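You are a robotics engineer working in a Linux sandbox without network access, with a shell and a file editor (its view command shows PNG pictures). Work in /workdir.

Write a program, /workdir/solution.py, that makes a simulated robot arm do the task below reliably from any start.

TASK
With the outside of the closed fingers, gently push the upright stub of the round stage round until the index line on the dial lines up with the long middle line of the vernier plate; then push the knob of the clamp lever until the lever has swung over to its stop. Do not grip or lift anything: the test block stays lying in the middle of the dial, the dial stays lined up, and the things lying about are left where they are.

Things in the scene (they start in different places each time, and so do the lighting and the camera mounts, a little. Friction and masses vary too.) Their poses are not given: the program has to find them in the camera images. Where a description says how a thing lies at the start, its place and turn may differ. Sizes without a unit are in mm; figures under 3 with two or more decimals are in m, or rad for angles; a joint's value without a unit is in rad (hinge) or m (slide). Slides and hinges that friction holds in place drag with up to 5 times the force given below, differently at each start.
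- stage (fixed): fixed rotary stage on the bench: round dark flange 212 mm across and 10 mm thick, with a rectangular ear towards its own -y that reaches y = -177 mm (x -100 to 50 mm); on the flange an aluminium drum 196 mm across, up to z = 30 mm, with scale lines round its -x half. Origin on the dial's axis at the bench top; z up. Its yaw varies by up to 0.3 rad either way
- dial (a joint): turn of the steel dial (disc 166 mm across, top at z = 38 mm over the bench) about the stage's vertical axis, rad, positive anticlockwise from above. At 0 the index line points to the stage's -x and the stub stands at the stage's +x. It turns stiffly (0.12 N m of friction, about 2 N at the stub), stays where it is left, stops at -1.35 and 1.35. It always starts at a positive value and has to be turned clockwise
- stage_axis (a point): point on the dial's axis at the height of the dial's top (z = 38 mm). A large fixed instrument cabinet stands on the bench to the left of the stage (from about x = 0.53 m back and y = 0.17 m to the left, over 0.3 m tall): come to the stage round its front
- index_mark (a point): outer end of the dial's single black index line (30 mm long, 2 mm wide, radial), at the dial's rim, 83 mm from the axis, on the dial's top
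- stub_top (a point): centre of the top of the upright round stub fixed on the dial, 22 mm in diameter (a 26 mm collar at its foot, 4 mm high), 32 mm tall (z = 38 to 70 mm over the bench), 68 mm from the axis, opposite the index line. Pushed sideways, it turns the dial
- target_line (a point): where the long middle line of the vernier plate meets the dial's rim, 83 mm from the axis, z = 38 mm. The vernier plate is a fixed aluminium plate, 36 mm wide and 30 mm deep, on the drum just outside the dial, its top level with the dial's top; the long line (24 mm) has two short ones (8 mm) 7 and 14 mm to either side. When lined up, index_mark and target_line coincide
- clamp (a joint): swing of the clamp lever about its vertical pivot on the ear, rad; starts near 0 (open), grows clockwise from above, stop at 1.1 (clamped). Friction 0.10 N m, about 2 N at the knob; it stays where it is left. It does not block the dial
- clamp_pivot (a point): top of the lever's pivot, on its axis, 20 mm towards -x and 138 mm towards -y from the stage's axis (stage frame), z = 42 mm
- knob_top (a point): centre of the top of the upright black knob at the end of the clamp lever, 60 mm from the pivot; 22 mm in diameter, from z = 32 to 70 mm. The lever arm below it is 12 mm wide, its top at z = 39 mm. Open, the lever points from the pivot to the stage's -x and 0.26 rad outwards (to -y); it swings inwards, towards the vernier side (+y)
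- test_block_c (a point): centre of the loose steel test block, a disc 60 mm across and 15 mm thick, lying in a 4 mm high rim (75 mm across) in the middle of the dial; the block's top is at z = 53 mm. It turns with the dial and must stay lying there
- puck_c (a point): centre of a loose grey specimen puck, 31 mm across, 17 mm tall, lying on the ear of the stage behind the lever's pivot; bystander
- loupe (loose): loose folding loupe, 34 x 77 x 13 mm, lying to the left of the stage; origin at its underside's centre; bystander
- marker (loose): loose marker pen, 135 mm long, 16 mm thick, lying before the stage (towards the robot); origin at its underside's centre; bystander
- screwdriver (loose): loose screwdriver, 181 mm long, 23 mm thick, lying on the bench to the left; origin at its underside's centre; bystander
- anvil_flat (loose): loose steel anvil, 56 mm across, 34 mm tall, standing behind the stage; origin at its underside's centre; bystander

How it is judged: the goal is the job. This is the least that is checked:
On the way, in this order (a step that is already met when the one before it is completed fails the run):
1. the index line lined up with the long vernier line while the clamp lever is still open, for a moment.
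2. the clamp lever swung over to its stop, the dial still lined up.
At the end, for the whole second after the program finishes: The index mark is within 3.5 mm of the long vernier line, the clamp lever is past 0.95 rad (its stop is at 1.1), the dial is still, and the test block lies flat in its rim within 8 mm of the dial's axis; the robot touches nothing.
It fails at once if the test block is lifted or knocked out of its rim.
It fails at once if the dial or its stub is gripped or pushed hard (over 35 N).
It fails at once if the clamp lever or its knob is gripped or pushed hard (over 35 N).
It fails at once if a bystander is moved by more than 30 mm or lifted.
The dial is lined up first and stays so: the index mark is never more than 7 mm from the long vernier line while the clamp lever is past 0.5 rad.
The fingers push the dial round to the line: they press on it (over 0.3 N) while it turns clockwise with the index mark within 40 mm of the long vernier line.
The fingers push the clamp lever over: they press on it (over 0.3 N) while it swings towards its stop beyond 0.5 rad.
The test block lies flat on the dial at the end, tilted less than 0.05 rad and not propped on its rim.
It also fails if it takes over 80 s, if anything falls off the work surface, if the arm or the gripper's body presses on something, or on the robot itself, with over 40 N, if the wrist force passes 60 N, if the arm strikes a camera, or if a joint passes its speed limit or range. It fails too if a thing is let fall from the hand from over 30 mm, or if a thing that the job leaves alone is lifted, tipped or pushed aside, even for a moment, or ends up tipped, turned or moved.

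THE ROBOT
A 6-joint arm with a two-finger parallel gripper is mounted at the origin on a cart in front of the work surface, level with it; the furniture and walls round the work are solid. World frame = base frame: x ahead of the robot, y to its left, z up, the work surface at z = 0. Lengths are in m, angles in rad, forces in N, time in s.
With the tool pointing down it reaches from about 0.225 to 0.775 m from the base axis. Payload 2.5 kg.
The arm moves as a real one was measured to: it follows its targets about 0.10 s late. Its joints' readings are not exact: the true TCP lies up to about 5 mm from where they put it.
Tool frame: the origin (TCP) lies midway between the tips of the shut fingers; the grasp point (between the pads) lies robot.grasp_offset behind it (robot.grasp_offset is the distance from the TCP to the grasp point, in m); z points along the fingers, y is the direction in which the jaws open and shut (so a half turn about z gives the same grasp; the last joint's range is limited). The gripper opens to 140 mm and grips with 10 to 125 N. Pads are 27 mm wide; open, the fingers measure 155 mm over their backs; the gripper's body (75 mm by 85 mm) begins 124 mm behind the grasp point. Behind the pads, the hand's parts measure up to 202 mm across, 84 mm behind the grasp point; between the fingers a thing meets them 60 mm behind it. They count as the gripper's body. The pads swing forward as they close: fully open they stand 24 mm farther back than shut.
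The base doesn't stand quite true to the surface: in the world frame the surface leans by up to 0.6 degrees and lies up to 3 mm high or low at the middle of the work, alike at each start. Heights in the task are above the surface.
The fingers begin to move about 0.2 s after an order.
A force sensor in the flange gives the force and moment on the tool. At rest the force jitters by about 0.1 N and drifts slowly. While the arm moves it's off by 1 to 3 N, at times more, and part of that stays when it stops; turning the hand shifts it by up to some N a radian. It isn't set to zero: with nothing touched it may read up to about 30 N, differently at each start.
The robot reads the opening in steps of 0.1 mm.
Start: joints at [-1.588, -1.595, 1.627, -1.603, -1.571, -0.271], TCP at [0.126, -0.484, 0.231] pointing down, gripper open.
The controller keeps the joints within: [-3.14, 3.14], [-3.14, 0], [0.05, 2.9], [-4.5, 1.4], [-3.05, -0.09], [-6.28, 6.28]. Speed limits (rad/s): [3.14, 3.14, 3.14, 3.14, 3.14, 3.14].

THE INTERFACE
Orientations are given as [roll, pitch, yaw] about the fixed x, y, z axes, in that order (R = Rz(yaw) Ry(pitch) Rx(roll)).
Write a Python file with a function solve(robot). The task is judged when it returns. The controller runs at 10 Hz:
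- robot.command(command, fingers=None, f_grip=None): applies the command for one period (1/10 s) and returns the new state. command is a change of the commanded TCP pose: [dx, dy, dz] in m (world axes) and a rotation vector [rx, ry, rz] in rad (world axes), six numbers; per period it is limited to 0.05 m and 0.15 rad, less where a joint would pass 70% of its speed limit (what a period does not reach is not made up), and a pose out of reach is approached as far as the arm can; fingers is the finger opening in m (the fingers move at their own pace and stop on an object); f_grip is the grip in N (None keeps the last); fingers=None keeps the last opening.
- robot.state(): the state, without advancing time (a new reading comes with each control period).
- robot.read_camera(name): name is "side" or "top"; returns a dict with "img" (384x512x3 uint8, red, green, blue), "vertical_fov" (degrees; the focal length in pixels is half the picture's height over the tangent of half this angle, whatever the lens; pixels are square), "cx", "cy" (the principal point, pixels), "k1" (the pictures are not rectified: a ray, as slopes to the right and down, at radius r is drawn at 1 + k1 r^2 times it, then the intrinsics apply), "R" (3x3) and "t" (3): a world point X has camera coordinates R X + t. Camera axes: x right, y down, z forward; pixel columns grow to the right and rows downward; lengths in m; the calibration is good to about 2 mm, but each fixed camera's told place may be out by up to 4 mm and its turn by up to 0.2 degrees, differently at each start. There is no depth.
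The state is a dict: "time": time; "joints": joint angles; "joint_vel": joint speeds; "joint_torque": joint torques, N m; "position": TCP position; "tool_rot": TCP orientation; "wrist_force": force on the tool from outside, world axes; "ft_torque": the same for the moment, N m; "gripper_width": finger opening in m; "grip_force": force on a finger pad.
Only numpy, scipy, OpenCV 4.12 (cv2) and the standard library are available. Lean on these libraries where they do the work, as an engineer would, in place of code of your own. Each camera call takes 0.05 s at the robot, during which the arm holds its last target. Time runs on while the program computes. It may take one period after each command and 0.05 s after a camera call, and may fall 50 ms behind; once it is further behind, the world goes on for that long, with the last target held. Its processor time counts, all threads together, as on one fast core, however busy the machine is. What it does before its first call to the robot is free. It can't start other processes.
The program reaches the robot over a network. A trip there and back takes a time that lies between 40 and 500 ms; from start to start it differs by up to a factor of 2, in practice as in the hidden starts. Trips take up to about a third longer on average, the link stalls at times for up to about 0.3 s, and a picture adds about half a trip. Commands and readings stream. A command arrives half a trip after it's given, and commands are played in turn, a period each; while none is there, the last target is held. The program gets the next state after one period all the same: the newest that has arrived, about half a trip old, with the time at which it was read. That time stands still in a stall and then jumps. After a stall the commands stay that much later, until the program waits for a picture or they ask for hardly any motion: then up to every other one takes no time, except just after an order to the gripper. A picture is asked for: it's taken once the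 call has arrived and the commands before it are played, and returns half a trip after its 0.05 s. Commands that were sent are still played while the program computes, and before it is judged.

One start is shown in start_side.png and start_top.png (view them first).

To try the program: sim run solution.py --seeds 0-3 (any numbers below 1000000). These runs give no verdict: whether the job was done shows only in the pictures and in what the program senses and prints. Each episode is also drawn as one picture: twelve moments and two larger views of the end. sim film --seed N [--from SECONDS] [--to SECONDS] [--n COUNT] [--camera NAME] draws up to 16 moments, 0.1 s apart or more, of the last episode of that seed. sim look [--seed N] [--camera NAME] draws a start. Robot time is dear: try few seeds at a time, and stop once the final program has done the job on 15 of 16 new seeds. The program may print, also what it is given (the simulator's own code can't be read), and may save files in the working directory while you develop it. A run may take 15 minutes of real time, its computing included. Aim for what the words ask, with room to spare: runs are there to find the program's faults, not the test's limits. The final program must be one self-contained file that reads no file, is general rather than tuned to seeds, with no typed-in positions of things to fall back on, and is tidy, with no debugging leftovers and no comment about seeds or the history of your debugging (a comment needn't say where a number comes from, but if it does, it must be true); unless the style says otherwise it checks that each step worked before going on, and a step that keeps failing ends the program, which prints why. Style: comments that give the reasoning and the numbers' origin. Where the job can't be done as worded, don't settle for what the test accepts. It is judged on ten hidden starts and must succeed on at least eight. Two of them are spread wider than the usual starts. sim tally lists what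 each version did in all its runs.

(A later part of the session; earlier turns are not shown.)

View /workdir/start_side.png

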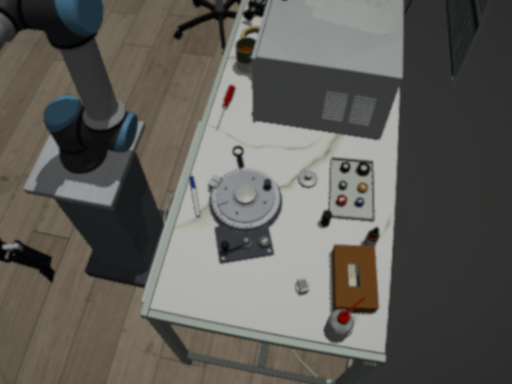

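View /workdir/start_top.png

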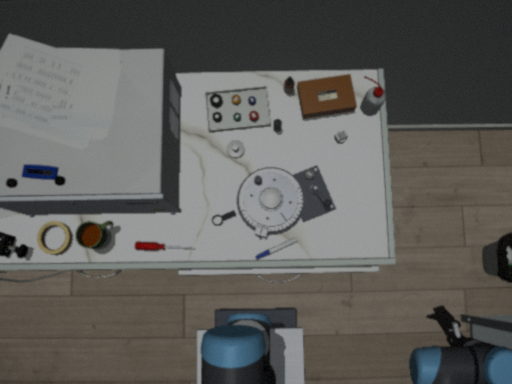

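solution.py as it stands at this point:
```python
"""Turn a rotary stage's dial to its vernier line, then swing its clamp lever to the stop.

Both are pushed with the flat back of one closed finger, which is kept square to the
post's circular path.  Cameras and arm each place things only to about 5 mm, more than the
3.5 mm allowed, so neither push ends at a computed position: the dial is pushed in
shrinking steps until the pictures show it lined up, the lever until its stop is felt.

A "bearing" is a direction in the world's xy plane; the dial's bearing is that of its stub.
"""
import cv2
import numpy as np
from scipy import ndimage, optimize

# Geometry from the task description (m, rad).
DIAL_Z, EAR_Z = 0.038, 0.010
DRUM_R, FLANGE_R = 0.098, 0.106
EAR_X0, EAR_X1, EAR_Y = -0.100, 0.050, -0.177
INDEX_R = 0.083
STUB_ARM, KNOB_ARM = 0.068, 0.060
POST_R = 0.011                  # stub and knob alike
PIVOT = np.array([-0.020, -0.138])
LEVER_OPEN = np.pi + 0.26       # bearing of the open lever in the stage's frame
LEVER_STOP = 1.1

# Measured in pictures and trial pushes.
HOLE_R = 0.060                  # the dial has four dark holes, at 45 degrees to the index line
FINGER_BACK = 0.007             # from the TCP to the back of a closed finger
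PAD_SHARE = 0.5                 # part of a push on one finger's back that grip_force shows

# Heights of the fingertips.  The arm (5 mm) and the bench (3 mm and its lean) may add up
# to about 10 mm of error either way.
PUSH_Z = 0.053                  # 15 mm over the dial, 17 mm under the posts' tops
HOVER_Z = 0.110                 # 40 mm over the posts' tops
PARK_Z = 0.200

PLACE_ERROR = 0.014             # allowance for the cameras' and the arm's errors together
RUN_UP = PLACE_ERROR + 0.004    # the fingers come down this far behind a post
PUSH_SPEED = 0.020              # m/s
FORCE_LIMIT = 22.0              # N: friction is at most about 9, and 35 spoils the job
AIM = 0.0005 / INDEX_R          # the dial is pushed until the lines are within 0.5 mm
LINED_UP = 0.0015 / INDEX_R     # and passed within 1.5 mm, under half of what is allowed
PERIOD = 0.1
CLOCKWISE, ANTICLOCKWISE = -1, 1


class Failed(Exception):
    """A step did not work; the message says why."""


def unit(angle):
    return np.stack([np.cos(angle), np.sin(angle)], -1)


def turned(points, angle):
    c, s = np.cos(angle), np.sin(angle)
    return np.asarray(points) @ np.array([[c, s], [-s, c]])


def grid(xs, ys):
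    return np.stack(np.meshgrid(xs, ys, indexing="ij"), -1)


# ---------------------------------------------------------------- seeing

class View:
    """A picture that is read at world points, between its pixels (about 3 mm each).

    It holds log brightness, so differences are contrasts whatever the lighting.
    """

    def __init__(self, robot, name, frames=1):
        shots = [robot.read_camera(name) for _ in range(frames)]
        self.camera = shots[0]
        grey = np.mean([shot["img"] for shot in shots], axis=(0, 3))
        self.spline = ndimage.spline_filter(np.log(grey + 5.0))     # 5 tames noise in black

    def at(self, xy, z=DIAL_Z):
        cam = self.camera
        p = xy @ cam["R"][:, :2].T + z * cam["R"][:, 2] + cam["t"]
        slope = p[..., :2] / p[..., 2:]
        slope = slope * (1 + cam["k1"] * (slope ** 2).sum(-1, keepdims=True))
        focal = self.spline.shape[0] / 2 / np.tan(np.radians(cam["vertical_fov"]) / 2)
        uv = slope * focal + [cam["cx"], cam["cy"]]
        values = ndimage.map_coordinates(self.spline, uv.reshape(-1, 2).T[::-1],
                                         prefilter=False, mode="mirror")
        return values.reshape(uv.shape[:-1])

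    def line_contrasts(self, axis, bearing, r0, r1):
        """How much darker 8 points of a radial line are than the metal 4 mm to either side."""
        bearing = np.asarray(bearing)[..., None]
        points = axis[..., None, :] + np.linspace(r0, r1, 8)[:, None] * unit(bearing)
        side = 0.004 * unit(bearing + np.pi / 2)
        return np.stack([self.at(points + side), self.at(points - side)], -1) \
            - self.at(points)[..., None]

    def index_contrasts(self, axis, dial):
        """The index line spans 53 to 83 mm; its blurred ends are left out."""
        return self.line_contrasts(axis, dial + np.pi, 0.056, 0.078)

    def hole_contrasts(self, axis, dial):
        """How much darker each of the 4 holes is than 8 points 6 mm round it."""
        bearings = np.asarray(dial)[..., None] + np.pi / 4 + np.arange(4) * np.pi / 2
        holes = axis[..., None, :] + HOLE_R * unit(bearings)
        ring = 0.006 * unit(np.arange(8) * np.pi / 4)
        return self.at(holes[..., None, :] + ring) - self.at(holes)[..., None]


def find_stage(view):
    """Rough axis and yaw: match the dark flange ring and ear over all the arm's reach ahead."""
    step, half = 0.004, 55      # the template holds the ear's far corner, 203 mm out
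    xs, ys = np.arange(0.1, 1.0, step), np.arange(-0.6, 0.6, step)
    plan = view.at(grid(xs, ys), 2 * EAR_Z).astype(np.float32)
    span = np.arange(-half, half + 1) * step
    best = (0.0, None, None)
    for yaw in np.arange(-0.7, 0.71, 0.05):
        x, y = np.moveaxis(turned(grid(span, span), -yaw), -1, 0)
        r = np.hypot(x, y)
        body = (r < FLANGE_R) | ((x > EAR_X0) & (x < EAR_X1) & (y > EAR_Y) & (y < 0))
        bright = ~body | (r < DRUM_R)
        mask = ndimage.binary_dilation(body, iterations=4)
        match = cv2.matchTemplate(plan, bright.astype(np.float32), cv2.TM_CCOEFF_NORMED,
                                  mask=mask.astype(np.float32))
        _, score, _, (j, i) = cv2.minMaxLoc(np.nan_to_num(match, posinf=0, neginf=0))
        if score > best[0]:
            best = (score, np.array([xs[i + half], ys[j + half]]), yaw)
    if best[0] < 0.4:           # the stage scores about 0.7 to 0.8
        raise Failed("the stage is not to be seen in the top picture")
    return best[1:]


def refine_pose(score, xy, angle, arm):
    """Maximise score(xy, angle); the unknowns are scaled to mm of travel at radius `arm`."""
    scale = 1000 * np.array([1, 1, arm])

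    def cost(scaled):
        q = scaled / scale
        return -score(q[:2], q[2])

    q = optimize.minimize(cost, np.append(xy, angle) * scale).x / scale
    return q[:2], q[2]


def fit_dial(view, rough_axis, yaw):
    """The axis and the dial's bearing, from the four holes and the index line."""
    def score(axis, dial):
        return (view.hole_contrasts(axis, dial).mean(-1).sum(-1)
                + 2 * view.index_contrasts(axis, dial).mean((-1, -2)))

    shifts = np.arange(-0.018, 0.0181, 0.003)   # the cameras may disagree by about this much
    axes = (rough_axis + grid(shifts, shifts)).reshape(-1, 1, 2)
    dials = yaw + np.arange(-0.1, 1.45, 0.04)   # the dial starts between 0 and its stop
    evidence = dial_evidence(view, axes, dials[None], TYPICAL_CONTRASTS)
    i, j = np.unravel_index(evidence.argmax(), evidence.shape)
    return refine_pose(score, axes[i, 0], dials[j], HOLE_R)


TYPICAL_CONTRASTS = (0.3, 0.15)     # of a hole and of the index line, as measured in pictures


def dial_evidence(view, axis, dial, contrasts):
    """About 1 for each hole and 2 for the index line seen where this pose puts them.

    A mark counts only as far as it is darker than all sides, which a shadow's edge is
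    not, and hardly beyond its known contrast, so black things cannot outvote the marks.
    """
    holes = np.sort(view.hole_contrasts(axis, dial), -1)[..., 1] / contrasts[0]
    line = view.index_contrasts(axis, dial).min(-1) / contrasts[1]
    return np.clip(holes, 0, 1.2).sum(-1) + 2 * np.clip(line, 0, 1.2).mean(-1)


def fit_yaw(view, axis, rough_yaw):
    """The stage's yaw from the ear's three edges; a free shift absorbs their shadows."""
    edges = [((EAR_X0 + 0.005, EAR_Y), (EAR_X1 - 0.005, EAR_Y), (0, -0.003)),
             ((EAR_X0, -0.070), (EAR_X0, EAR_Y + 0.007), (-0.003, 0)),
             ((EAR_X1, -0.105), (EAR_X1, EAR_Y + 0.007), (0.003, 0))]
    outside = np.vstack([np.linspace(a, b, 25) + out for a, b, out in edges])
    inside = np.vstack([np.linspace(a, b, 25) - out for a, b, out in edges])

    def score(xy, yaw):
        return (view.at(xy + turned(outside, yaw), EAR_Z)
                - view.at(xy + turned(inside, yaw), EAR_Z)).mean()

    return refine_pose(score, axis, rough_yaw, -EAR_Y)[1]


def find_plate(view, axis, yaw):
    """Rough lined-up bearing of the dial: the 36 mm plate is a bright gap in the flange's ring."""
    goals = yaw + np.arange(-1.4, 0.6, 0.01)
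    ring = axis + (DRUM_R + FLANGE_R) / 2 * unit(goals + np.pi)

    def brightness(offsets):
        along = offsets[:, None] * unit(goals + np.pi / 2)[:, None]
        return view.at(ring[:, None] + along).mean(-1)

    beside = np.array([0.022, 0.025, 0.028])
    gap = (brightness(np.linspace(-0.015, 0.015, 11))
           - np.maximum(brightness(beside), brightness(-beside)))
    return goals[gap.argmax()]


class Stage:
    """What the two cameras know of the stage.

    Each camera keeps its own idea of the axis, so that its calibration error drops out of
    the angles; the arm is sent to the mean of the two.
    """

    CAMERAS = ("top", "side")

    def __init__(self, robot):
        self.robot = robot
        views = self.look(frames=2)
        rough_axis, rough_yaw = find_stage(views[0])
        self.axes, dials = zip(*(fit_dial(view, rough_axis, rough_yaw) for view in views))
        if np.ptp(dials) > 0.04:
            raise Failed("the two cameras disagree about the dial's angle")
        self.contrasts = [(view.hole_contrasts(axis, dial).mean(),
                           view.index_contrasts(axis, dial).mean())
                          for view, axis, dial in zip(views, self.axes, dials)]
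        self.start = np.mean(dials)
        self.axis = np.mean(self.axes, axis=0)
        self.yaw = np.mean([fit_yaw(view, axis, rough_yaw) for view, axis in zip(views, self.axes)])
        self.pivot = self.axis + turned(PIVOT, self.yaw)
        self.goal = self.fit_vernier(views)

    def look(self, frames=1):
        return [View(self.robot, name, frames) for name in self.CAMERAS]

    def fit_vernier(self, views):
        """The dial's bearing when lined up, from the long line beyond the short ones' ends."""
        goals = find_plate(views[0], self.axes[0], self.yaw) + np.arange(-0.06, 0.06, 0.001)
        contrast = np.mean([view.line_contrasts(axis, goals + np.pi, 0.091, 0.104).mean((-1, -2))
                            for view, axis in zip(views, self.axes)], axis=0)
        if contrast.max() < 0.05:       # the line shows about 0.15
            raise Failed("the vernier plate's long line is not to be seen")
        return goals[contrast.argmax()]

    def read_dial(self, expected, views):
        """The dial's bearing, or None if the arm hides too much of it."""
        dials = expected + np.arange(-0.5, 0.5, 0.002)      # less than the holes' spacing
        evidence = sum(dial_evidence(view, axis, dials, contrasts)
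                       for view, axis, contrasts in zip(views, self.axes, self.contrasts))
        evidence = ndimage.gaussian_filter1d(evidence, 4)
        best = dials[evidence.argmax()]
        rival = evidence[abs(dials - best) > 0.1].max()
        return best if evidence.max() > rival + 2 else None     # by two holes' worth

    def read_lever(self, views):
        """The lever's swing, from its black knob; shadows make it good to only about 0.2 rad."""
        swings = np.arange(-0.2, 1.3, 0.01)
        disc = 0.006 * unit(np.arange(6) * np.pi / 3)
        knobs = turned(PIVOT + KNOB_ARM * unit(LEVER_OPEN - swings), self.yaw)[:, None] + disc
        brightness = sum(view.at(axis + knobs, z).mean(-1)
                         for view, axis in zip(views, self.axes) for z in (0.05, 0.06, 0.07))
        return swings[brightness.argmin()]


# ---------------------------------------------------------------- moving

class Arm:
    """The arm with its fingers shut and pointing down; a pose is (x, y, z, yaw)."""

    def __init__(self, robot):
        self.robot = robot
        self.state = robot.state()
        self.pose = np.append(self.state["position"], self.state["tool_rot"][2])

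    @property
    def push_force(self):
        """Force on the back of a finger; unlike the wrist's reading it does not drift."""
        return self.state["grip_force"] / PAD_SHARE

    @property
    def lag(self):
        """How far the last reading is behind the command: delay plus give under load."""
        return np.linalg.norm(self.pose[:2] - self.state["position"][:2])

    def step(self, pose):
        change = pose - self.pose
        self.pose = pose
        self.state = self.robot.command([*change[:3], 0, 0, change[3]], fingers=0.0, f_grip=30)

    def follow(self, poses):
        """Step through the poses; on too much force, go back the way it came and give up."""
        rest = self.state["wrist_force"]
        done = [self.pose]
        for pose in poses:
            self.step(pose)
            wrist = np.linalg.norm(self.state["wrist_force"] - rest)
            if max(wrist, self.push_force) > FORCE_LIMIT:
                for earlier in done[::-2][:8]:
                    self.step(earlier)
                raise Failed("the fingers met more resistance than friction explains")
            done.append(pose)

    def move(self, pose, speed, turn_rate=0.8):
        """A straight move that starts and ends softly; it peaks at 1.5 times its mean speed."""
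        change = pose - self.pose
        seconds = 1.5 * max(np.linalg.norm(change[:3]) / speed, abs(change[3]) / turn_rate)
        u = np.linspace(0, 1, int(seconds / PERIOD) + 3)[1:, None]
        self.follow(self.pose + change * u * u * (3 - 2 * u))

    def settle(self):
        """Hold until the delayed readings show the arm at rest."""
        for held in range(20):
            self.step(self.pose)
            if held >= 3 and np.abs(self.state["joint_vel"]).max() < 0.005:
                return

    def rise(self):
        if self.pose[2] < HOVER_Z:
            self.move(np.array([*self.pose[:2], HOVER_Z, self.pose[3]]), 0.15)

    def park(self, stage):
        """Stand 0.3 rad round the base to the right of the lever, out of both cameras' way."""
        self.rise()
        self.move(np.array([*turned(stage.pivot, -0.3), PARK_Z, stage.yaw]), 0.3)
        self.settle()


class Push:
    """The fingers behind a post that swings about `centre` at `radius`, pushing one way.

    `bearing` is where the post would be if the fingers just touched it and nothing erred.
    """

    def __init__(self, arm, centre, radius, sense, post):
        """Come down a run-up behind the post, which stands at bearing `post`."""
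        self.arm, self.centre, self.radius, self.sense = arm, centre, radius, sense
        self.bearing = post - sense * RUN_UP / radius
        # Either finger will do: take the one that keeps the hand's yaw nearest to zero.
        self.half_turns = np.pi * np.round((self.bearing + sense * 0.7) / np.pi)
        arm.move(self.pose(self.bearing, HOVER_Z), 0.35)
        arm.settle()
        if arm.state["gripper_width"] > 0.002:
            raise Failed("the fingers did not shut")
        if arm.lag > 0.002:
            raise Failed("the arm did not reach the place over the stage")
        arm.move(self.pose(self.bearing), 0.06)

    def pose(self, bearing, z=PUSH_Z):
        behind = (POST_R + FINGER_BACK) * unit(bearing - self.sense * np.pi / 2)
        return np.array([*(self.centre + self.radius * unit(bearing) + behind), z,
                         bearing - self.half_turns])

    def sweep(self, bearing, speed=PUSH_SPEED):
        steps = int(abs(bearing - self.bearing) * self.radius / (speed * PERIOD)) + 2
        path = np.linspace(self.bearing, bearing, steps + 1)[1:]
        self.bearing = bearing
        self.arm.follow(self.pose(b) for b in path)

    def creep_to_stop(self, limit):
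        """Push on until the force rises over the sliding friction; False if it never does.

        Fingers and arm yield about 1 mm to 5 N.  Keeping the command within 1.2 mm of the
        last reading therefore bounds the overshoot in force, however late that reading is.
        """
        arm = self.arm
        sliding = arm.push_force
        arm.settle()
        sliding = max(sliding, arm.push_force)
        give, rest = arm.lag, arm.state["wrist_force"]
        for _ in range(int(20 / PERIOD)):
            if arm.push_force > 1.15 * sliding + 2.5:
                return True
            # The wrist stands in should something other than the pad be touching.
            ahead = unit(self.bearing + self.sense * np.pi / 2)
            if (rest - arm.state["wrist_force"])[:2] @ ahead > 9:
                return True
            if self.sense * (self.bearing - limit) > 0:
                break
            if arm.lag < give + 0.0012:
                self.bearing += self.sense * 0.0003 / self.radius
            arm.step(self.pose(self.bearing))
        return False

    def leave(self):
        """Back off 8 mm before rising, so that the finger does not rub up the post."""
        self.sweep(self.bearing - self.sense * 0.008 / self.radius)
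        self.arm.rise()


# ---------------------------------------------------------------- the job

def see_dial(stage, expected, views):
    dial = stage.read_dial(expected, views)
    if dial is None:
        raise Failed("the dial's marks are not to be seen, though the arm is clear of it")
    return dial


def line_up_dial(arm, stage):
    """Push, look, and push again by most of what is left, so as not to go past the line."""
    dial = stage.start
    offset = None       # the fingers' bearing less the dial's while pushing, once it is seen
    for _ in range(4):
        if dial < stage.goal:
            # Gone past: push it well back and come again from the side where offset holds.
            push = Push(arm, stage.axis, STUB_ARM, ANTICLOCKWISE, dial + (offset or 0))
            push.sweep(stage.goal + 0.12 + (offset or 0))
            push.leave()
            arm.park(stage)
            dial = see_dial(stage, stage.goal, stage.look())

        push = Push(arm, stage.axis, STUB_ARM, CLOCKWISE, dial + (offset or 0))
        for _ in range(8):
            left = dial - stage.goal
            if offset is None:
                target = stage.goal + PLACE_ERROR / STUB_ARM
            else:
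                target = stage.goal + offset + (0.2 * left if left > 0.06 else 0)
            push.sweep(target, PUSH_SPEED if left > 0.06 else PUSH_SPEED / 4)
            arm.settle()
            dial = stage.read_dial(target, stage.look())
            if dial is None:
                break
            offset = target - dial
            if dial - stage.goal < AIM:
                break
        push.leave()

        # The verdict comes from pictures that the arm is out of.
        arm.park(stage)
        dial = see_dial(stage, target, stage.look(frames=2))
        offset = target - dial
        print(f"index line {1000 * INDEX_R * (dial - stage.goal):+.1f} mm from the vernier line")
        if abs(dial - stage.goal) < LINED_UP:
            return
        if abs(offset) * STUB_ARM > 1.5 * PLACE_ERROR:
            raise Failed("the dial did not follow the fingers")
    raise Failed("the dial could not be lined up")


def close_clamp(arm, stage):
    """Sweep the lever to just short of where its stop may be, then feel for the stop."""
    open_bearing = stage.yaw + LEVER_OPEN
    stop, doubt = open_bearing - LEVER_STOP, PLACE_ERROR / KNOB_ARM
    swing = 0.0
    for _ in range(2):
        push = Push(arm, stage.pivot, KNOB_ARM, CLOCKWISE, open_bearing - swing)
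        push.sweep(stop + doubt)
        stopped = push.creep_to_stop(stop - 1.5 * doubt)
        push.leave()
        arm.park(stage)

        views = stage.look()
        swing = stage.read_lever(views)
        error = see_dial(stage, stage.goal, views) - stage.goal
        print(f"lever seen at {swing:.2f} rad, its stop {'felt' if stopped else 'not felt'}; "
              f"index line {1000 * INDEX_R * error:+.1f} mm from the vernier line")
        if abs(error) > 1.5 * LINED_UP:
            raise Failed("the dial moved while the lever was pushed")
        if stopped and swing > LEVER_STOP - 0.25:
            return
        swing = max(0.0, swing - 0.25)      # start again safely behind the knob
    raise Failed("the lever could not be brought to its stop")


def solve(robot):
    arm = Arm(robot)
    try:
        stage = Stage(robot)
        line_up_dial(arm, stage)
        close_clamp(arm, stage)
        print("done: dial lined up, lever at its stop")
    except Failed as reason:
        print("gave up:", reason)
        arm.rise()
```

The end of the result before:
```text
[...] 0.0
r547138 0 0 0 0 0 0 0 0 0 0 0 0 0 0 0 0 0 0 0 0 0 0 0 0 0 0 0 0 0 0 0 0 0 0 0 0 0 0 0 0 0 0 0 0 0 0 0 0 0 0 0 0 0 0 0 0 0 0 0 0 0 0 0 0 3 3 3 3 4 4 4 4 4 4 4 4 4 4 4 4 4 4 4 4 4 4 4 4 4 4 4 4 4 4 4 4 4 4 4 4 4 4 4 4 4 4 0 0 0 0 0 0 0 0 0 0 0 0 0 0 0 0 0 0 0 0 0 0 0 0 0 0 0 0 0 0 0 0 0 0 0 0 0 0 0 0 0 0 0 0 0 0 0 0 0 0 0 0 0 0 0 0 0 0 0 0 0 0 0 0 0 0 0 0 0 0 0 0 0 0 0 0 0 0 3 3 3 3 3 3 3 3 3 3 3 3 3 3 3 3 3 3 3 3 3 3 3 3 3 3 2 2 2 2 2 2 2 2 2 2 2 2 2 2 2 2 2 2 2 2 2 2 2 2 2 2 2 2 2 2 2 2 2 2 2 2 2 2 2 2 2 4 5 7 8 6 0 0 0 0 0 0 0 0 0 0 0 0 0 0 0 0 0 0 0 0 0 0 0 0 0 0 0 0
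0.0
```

```bash
cd /workdir; python - <<'E'
s=open('solution.py').read()
def rep(a,b):
    global s
    assert s.count(a)==1,a
    s=s.replace(a,b)
rep('''TYPICAL_CONTRASTS = (0.3, 0.15)     # of a hole and of the index line, as measured in pictures


''','')
rep('''FINGER_BACK =''','''USUAL_CONTRASTS = (0.3, 0.15)   # of a hole and of the index line, in log brightness
FINGER_BACK =''')
rep('TYPICAL_CONTRASTS','USUAL_CONTRASTS')
i=s.index('def dial_evidence'); j=s.index('def fit_yaw'); blk=s[i:j]; s=s[:i]+s[j:]
rep('def fit_dial(',blk+'def fit_dial(')
rep('''        rest = self.state["wrist_force"]
        done = [self.pose]
        for pose in poses:
            self.step(pose)
            wrist = np.linalg.norm(self.state["wrist_force"] - rest)
''','''        # The wrist's reading drifts as the hand turns, so only its last second's change counts.
        readings = deque([self.state["wrist_force"]], maxlen=int(1 / PERIOD))
        done = [self.pose]
        for pose in poses:
            self.step(pose)
            readings.append(self.state["wrist_force"])
            wrist = np.linalg.norm(readings[-1] - readings[0])
''')
rep('import cv2\n','from collections import deque\n\nimport cv2\n')
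rep('''        """Stand 0.3 rad round the base to the right of the lever, out of both cameras' way."""
        self.rise()
        self.move(np.array([*turned(stage.pivot, -0.3), PARK_Z, stage.yaw]), 0.3)
''','''        """Draw back to 0.45 m from the base, 0.3 rad right of the lever: out of both views."""
        self.rise()
        place = 0.45 * unit(np.arctan2(stage.pivot[1], stage.pivot[0]) - 0.3)
        self.move(np.array([*place, PARK_Z, stage.yaw]), 0.35)
''')
rep('''        """How much darker 8 points of a radial line are than the metal 4 mm to either side."""''','''        """How much darker 8 points of a radial line are than the metal 4 mm to each side."""''')
rep('''        return np.stack([self.at(points + side), self.at(points - side)], -1) \\
            - self.at(points)[..., None]
''','''        beside = np.stack([self.at(points + side), self.at(points - side)], -1)
        return beside - self.at(points)[..., None]
''')
rep('''darker than all sides, which a shadow's edge is
    not, and hardly beyond its known contrast, so black things cannot outvote the marks.''','''darker than what lies round it, which a shadow's
    edge is not, and hardly beyond its known contrast, so black things cannot outvote it.''')
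rep('''        sliding = arm.push_force
''','''        sliding = arm.push_force    # it varies by a few per cent and may ease at rest
''')
rep('''            if offset is None:
''','''            # Unseen, stay short by the whole allowance; later by a fifth until within 5 mm.
            if offset is None:
''')
open('solution.py','w').write(s)
E
cat > f1.py <<'E'

# fault injection: no reading while the fingers are down
_rd2=Stage.read_dial
Stage.read_dial=lambda s,e,v: None if s.robot.state()['position'][2]<.08 else _rd2(s,e,v)
E
cat > f2.py <<'E'

# fault injection: overshoot once; the lever's first try ends early
_sw=Push.sweep; _n=[0,0]
def sw(s,b,speed=PUSH_SPEED):
    if speed<PUSH_SPEED and not _n[0]: _n[0]=1; b-=.05
    _sw(s,b,speed)
Push.sweep=sw
_c2=Push.creep_to_stop
def c2(s,l):
    _n[1]+=1
    return False if _n[1]==1 else _c2(s,l)
Push.creep_to_stop=c2
E
cat solution.py dbg.py f1.py rec.py > dev1.py; cat solution.py dbg.py f2.py rec.py > dev2.py; sim run dev1.py --seeds 2; sim run dev2.py --seeds 3
```

```text
seed 2: ran (55.5 s, 0.85 s of it while the program computed)
  peaks (forces smoothed over 0.04 s; joint_speed as a share of its limit): {'wrist_N': 11.84, 'joint_speed': 0.42}
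  printed:
       [ 0.544 -0.071] [ 0.1 -1.7] yaw -0.13 start 0.75 goal -0.96
       t 18.8 exp -0.882 left mm 26.22 off -7.5 F 0.0
    index line +26.2 mm from the vernier line
       t 29.7 exp -1.135 left mm 5.91 off -8.0 F 0.0
    index line +5.9 mm from the vernier line
       t 39.9 exp -1.192 left mm 1.02 off -7.9 F 0.0
    index line +1.0 mm from the vernier line
       creep True F 2.8 -> 6.8 beyond nominal stop mm -3.8 3.9 s
       t 54.1 exp -1.088 left mm 1.0 off -0.8 F 0.0
    lever seen at 1.07 rad, its stop felt; index line +1.0 mm from the vernier line
    done: dial lined up, lever at its stop
    r239753
seed 2 drawn, picture: /workdir/pics/film_15_2.png
1 run
seed 3: ran (69.38 s, 1.09 s of it while the program computed)
  peaks (forces smoothed over 0.04 s; joint_speed as a share of its limit): {'wrist_N': 14.92, 'joint_speed': 0.41}
  printed:
       [ 0.565 -0.121] [-2.7  0.2] yaw -0.06 start 0.74 goal -0.87
       t 14.6 exp -0.725 left mm 17.75 off -0.5 F 4.0
       t 16.0 exp -0.896 left mm 5.38 off -2.0 F 4.0
       t 17.0 exp -0.948 left mm 1.08 off -2.0 F 4.0
       t 18.7 exp -0.961 left mm -3.65 off 1.0 F 4.0
       t 22.6 exp -0.961 left mm -3.82 off 1.1 F 0.0
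    index line -3.8 mm from the vernier line
       t 32.3 exp -0.931 left mm 10.13 off -8.3 F 0.0
       t 38.1 exp -0.891 left mm 5.68 off -1.9 F 4.6
       t 39.1 exp -0.945 left mm 1.47 off -2.2 F 4.6
       t 40.2 exp -0.963 left mm 0.17 off -2.3 F 4.6
       t 44.1 exp -0.963 left mm 0.17 off -2.3 F 0.0
    index line +0.2 mm from the vernier line
       t 53.9 exp -0.931 left mm 0.17 off -0.1 F 0.0
    lever seen at 0.81 rad, its stop not felt; index line +0.2 mm from the vernier line
       creep True F 0.0 -> 10.3 beyond nominal stop mm 1.9 5.8 s
       t 68.0 exp -0.931 left mm 0.17 off -0.1 F 0.0
    lever seen at 1.09 rad, its stop felt; index line +0.2 mm from the vernier line
    done: dial lined up, lever at its stop
    r322211
seed 3 drawn, picture: /workdir/pics/film_16_3.png
1 run
```

```bash
cd /workdir; python - <<'E'
s=open('solution.py').read()
i=s.index('    def creep_to_stop'); j=s.index('    def leave')
s=s[:i]+'''    def creep(self, limit):
        """Push on until the force rises clearly over what it is now; False if it never does.

        Fingers and arm yield about 1 mm to 5 N.  Keeping the command within 1.2 mm of the
        last reading therefore bounds the overshoot in force, however late that reading is.
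        """
        arm = self.arm
        arm.settle()
        give = arm.lag
        threshold = 1.15 * arm.push_force + 2.5     # over the variation of sliding friction
        for _ in range(int(20 / PERIOD)):
            if arm.push_force > threshold:
                return True
            if self.sense * (self.bearing - limit) > 0:
                break
            if arm.lag < give + 0.0012:
                self.bearing += self.sense * 0.0003 / self.radius
            arm.step(self.pose(self.bearing))
        return False

'''+s[j:]
a='''        stopped = push.creep_to_stop(stop - 1.5 * doubt)
'''
assert a in s
s=s.replace(a,'''        arm.settle()
        # If the finger is not on the knob yet, the first rise in force is only the knob.
        limit = stop - 1.5 * doubt
        touching = arm.push_force > 0.5 or push.creep(limit)
        stopped = touching and push.creep(limit)
''')
open('solution.py','w').write(s)
E
sim run solution.py --seeds 100-107
```

```text
seed 100: ran (34.54 s, 0.88 s of it while the program computed)
  peaks (forces smoothed over 0.04 s; joint_speed as a share of its limit): {'wrist_N': 11.27, 'joint_speed': 0.35}
  printed:
    index line +0.2 mm from the vernier line
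    lever seen at 1.11 rad, its stop felt; index line +0.2 mm from the vernier line
    done: dial lined up, lever at its stop
seed 101: ran (38.11 s, 0.75 s of it while the program computed)
  peaks (forces smoothed over 0.04 s; joint_speed as a share of its limit): {'wrist_N': 10.88, 'joint_speed': 0.34}
  printed:
    index line +0.3 mm from the vernier line
    lever seen at 1.08 rad, its stop felt; index line +0.3 mm from the vernier line
    done: dial lined up, lever at its stop
seed 102: ran (41.66 s, 1.67 s of it while the program computed)
  peaks (forces smoothed over 0.04 s; joint_speed as a share of its limit): {'wrist_N': 19.11, 'joint_speed': 0.35}
  printed:
    index line -0.3 mm from the vernier line
    lever seen at 1.08 rad, its stop felt; index line -0.3 mm from the vernier line
    done: dial lined up, lever at its stop
seed 103: ran (36.11 s, 0.93 s of it while the program computed)
  peaks (forces smoothed over 0.04 s; joint_speed as a share of its limit): {'wrist_N': 18.11, 'joint_speed': 0.33}
  printed:
    index line +0.5 mm from the vernier line
    lever seen at 1.08 rad, its stop felt; index line +0.5 mm from the vernier line
    done: dial lined up, lever at its stop
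seed 104: ran (38.29 s, 0.72 s of it while the program computed)
  peaks (forces smoothed over 0.04 s; joint_speed as a share of its limit): {'wrist_N': 18.66, 'joint_speed': 0.37}
  printed:
    index line -0.2 mm from the vernier line
    lever seen at 1.10 rad, its stop felt; index line -0.2 mm from the vernier line
    done: dial lined up, lever at its stop
seed 105: ran (37.55 s, 1.23 s of it while the program computed)
  peaks (forces smoothed over 0.04 s; joint_speed as a share of its limit): {'wrist_N': 8.87, 'joint_speed': 0.36}
  printed:
    index line +0.0 mm from the vernier line
    lever seen at 1.08 rad, its stop felt; index line +0.0 mm from the vernier line
    done: dial lined up, lever at its stop
seed 106: ran (38.34 s, 1.32 s of it while the program computed)
  peaks (forces smoothed over 0.04 s; joint_speed as a share of its limit): {'wrist_N': 14.22, 'joint_speed': 0.4}
  printed:
    index line +0.2 mm from the vernier line
    lever seen at 1.09 rad, its stop felt; index line +0.2 mm from the vernier line
    done: dial lined up, lever at its stop
seed 107: ran (34.48 s, 1.09 s of it while the program computed)
  peaks (forces smoothed over 0.04 s; joint_speed as a share of its limit): {'wrist_N': 8.43, 'joint_speed': 0.33}
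  printed:
    index line +0.2 mm from the vernier line
    lever seen at 1.10 rad, its stop felt; index line +0.2 mm from the vernier line
    done: dial lined up, lever at its stop
seed 100 drawn, picture: /workdir/pics/film_24_100.png
seed 101 drawn, picture: /workdir/pics/film_24_101.png
seed 102 drawn, picture: /workdir/pics/film_24_102.png
seed 103 drawn, picture: /workdir/pics/film_24_103.png
seed 104 drawn, picture: /workdir/pics/film_24_104.png
seed 105 drawn, picture: /workdir/pics/film_24_105.png
seed 106 drawn, picture: /workdir/pics/film_24_106.png
seed 107 drawn, picture: /workdir/pics/film_24_107.png
8 run
```

```bash
cd /workdir; sim run solution.py --seeds 108-115 | grep -v drawn; python - <<'E'
import cv2,glob,numpy as np
T=[]
for s in range(100,116):
    im=cv2.imread(glob.glob('pics/film_*_%d.png'%s)[0])[675+140:675+310,215:425]
    im=cv2.resize(im,None,fx=2.3,fy=2.3,interpolation=cv2.INTER_CUBIC); cv2.putText(im,str(s),(5,20),0,.7,(0,0,255),2); T.append(im)
cv2.imwrite('z.png',np.vstack([np.hstack(T[i:i+4]) for i in range(0,16,4)]))
E
```

View /workdir/z.png

```text
seed 108: ran (36.4 s, 1.17 s of it while the program computed)
  peaks (forces smoothed over 0.04 s; joint_speed as a share of its limit): {'wrist_N': 16.92, 'joint_speed': 0.34}
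  printed:
    index line +0.3 mm from the vernier line
    lever seen at 1.10 rad, its stop felt; index line +0.5 mm from the vernier line
    done: dial lined up, lever at its stop
seed 109: ran (37.83 s, 0.9 s of it while the program computed)
  peaks (forces smoothed over 0.04 s; joint_speed as a share of its limit): {'wrist_N': 19.62, 'joint_speed': 0.36}
  printed:
    index line +0.3 mm from the vernier line
    lever seen at 1.09 rad, its stop felt; index line +0.3 mm from the vernier line
    done: dial lined up, lever at its stop
seed 110: ran (39.15 s, 1.4 s of it while the program computed)
  peaks (forces smoothed over 0.04 s; joint_speed as a share of its limit): {'wrist_N': 20.3, 'joint_speed': 0.36}
  printed:
    index line +0.0 mm from the vernier line
    lever seen at 1.08 rad, its stop felt; index line +0.0 mm from the vernier line
    done: dial lined up, lever at its stop
seed 111: ran (37.06 s, 0.91 s of it while the program computed)
  peaks (forces smoothed over 0.04 s; joint_speed as a share of its limit): {'wrist_N': 18.44, 'joint_speed': 0.34}
  printed:
    index line +0.3 mm from the vernier line
    lever seen at 1.11 rad, its stop felt; index line +0.3 mm from the vernier line
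    done: dial lined up, lever at its stop
seed 112: ran (38.39 s, 1.04 s of it while the program computed)
  peaks (forces smoothed over 0.04 s; joint_speed as a share of its limit): {'wrist_N': 11.6, 'joint_speed': 0.38}
  printed:
    index line +0.0 mm from the vernier line
    lever seen at 1.08 rad, its stop felt; index line +0.0 mm from the vernier line
    done: dial lined up, lever at its stop
seed 113: ran (40.2 s, 1.02 s of it while the program computed)
  peaks (forces smoothed over 0.04 s; joint_speed as a share of its limit): {'wrist_N': 17.28, 'joint_speed': 0.37}
  printed:
    index line +0.3 mm from the vernier line
    lever seen at 1.08 rad, its stop felt; index line +0.3 mm from the vernier line
    done: dial lined up, lever at its stop
seed 114: ran (39.49 s, 1.32 s of it while the program computed)
  peaks (forces smoothed over 0.04 s; joint_speed as a share of its limit): {'wrist_N': 9.84, 'joint_speed': 0.34}
  printed:
    index line +0.0 mm from the vernier line
    lever seen at 1.08 rad, its stop felt; index line +0.0 mm from the vernier line
    done: dial lined up, lever at its stop
seed 115: ran (37.99 s, 0.97 s of it while the program computed)
  peaks (forces smoothed over 0.04 s; joint_speed as a share of its limit): {'wrist_N': 18.26, 'joint_speed': 0.36}
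  printed:
    index line +0.2 mm from the vernier line
    lever seen at 1.09 rad, its stop felt; index line +0.2 mm from the vernier line
    done: dial lined up, lever at its stop
8 run
```

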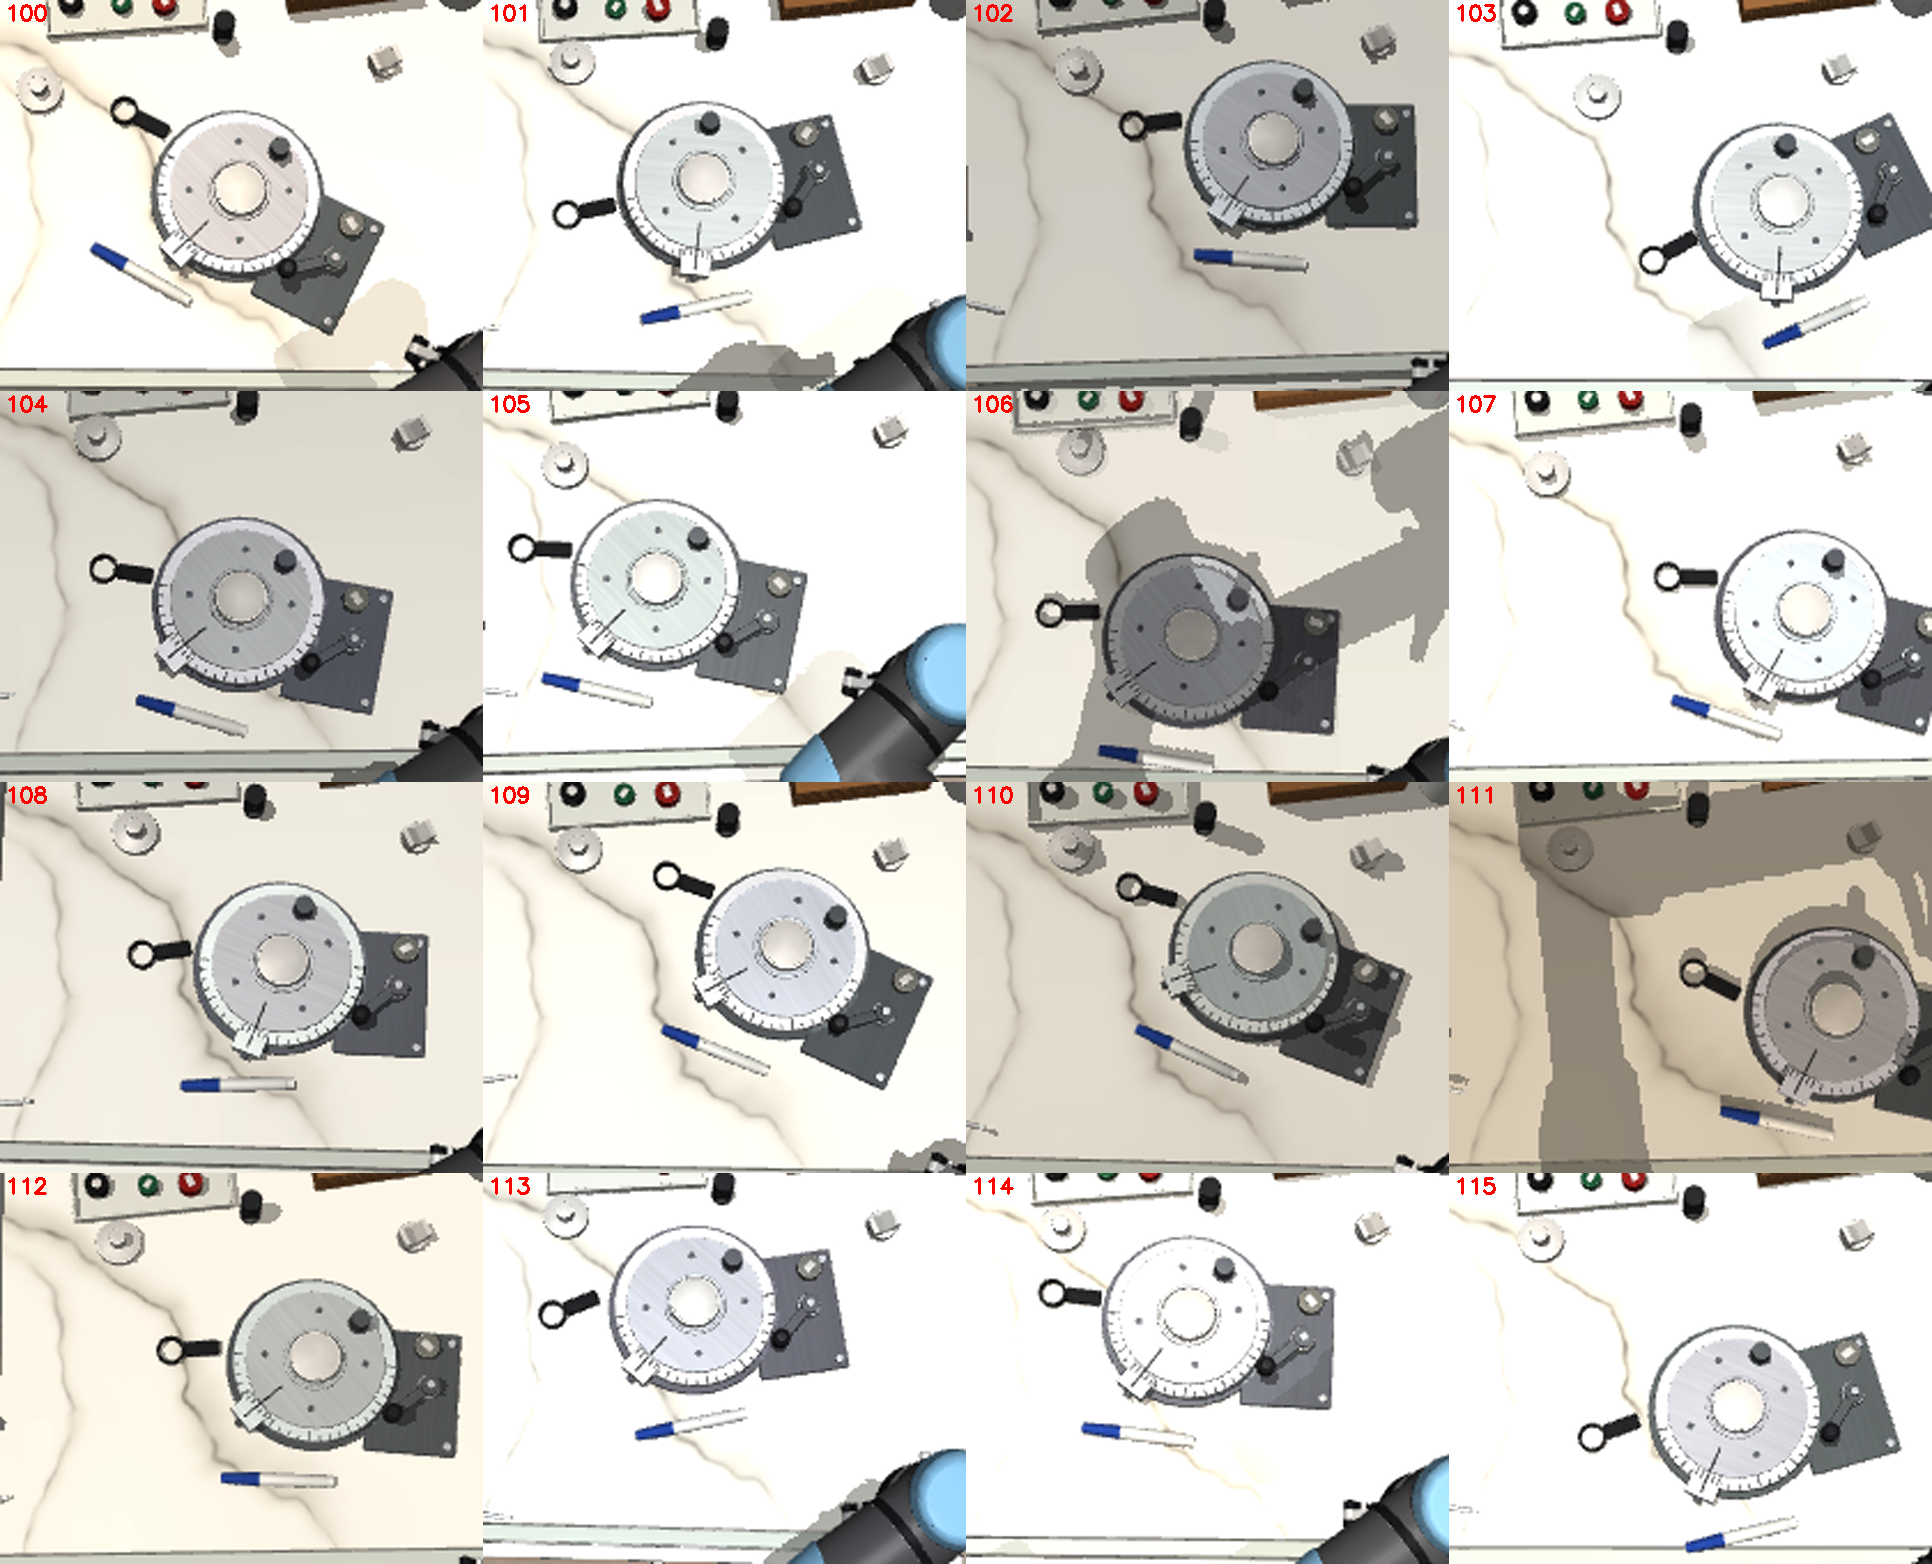

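```bash
cd /workdir; grep -nE "open\(|seed|pickle|creep_to_stop" solution.py; sed -n '/^def line_up_dial/,$p' solution.py; sim tally; rm -rf dev*.py f1.py f2.py t?.py an.py exp.py part_vis.py vis.py dbg.py rec.py cap.py u.py z.png r_*.png data __pycache__; ls
```

```text
def line_up_dial(arm, stage):
    """Push, look, and push again by most of what is left, so as not to go past the line."""
    dial = stage.start
    offset = None       # the fingers' bearing less the dial's while pushing, once it is seen
    for _ in range(4):
        if dial < stage.goal:
            # Gone past: push it well back and come again from the side where offset holds.
            push = Push(arm, stage.axis, STUB_ARM, ANTICLOCKWISE, dial + (offset or 0))
            push.sweep(stage.goal + 0.12 + (offset or 0))
            push.leave()
            arm.park(stage)
            dial = see_dial(stage, stage.goal, stage.look())

        push = Push(arm, stage.axis, STUB_ARM, CLOCKWISE, dial + (offset or 0))
        for _ in range(8):
            left = dial - stage.goal
            # Unseen, stay short by the whole allowance; later by a fifth until within 5 mm.
            if offset is None:
                target = stage.goal + PLACE_ERROR / STUB_ARM
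            else:
                target = stage.goal + offset + (0.2 * left if left > 0.06 else 0)
            push.sweep(target, PUSH_SPEED if left > 0.06 else PUSH_SPEED / 4)
            arm.settle()
            dial = stage.read_dial(target, stage.look())
            if dial is None:
                break
            offset = target - dial
            if dial - stage.goal < AIM:
                break
        push.leave()

        # The verdict comes from pictures that the arm is out of.
        arm.park(stage)
        dial = see_dial(stage, target, stage.look(frames=2))
        offset = target - dial
        print(f"index line {1000 * INDEX_R * (dial - stage.goal):+.1f} mm from the vernier line")
        if abs(dial - stage.goal) < LINED_UP:
            return
        if abs(offset) * STUB_ARM > 1.5 * PLACE_ERROR:
            raise Failed("the dial did not follow the fingers")
    raise Failed("the dial could not be lined up")


def close_clamp(arm, stage):
    """Sweep the lever to just short of where its stop may be, then feel for the stop."""
    open_bearing = stage.yaw + LEVER_OPEN
    stop, doubt = open_bearing - LEVER_STOP, PLACE_ERROR / KNOB_ARM
    swing = 0.0
    for _ in range(2):
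        push = Push(arm, stage.pivot, KNOB_ARM, CLOCKWISE, open_bearing - swing)
        push.sweep(stop + doubt)
        arm.settle()
        # If the finger is not on the knob yet, the first rise in force is only the knob.
        limit = stop - 1.5 * doubt
        touching = arm.push_force > 0.5 or push.creep(limit)
        stopped = touching and push.creep(limit)
        push.leave()
        arm.park(stage)

        views = stage.look()
        swing = stage.read_lever(views)
        error = see_dial(stage, stage.goal, views) - stage.goal
        print(f"lever seen at {swing:.2f} rad, its stop {'felt' if stopped else 'not felt'}; "
              f"index line {1000 * INDEX_R * error:+.1f} mm from the vernier line")
        if abs(error) > 1.5 * LINED_UP:
            raise Failed("the dial moved while the lever was pushed")
        if stopped and swing > LEVER_STOP - 0.25:
            return
        swing = max(0.0, swing - 0.25)      # start again safely behind the knob
    raise Failed("the lever could not be brought to its stop")


def solve(robot):
    arm = Arm(robot)
    try:
        stage = Stage(robot)
        line_up_dial(arm, stage)
        close_clamp(arm, stage)
        print("done: dial lined up, lever at its stop")
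    except Failed as reason:
        print("gave up:", reason)
        arm.rise()
version 1, cap.py: 8 runs, on seeds 0-7; peak wrist force 0 N, highest fall 0 mm, largest shift of a thing to be left alone 0 mm
version 2, dev.py: 2 runs, on seeds 0-1; peak wrist force 30 N, highest fall 0 mm, largest shift of a thing to be left alone 0 mm
version 3, dev.py: 4 runs, on seeds 4-7; peak wrist force 19 N, highest fall 0 mm, largest shift of a thing to be left alone 0 mm
version 4, dev1.py: 1 runs, on seeds 2; peak wrist force 12 N, highest fall 0 mm, largest shift of a thing to be left alone 0 mm
version 5, dev2.py: 1 runs, on seeds 3; peak wrist force 15 N, highest fall 0 mm, largest shift of a thing to be left alone 0 mm
version 6, solution.py as it stands: 16 runs, on seeds 100-115; peak wrist force 20 N, highest fall 0 mm, largest shift of a thing to be left alone 0 mm
pics
solution.py
start_side.png
start_top.png
```

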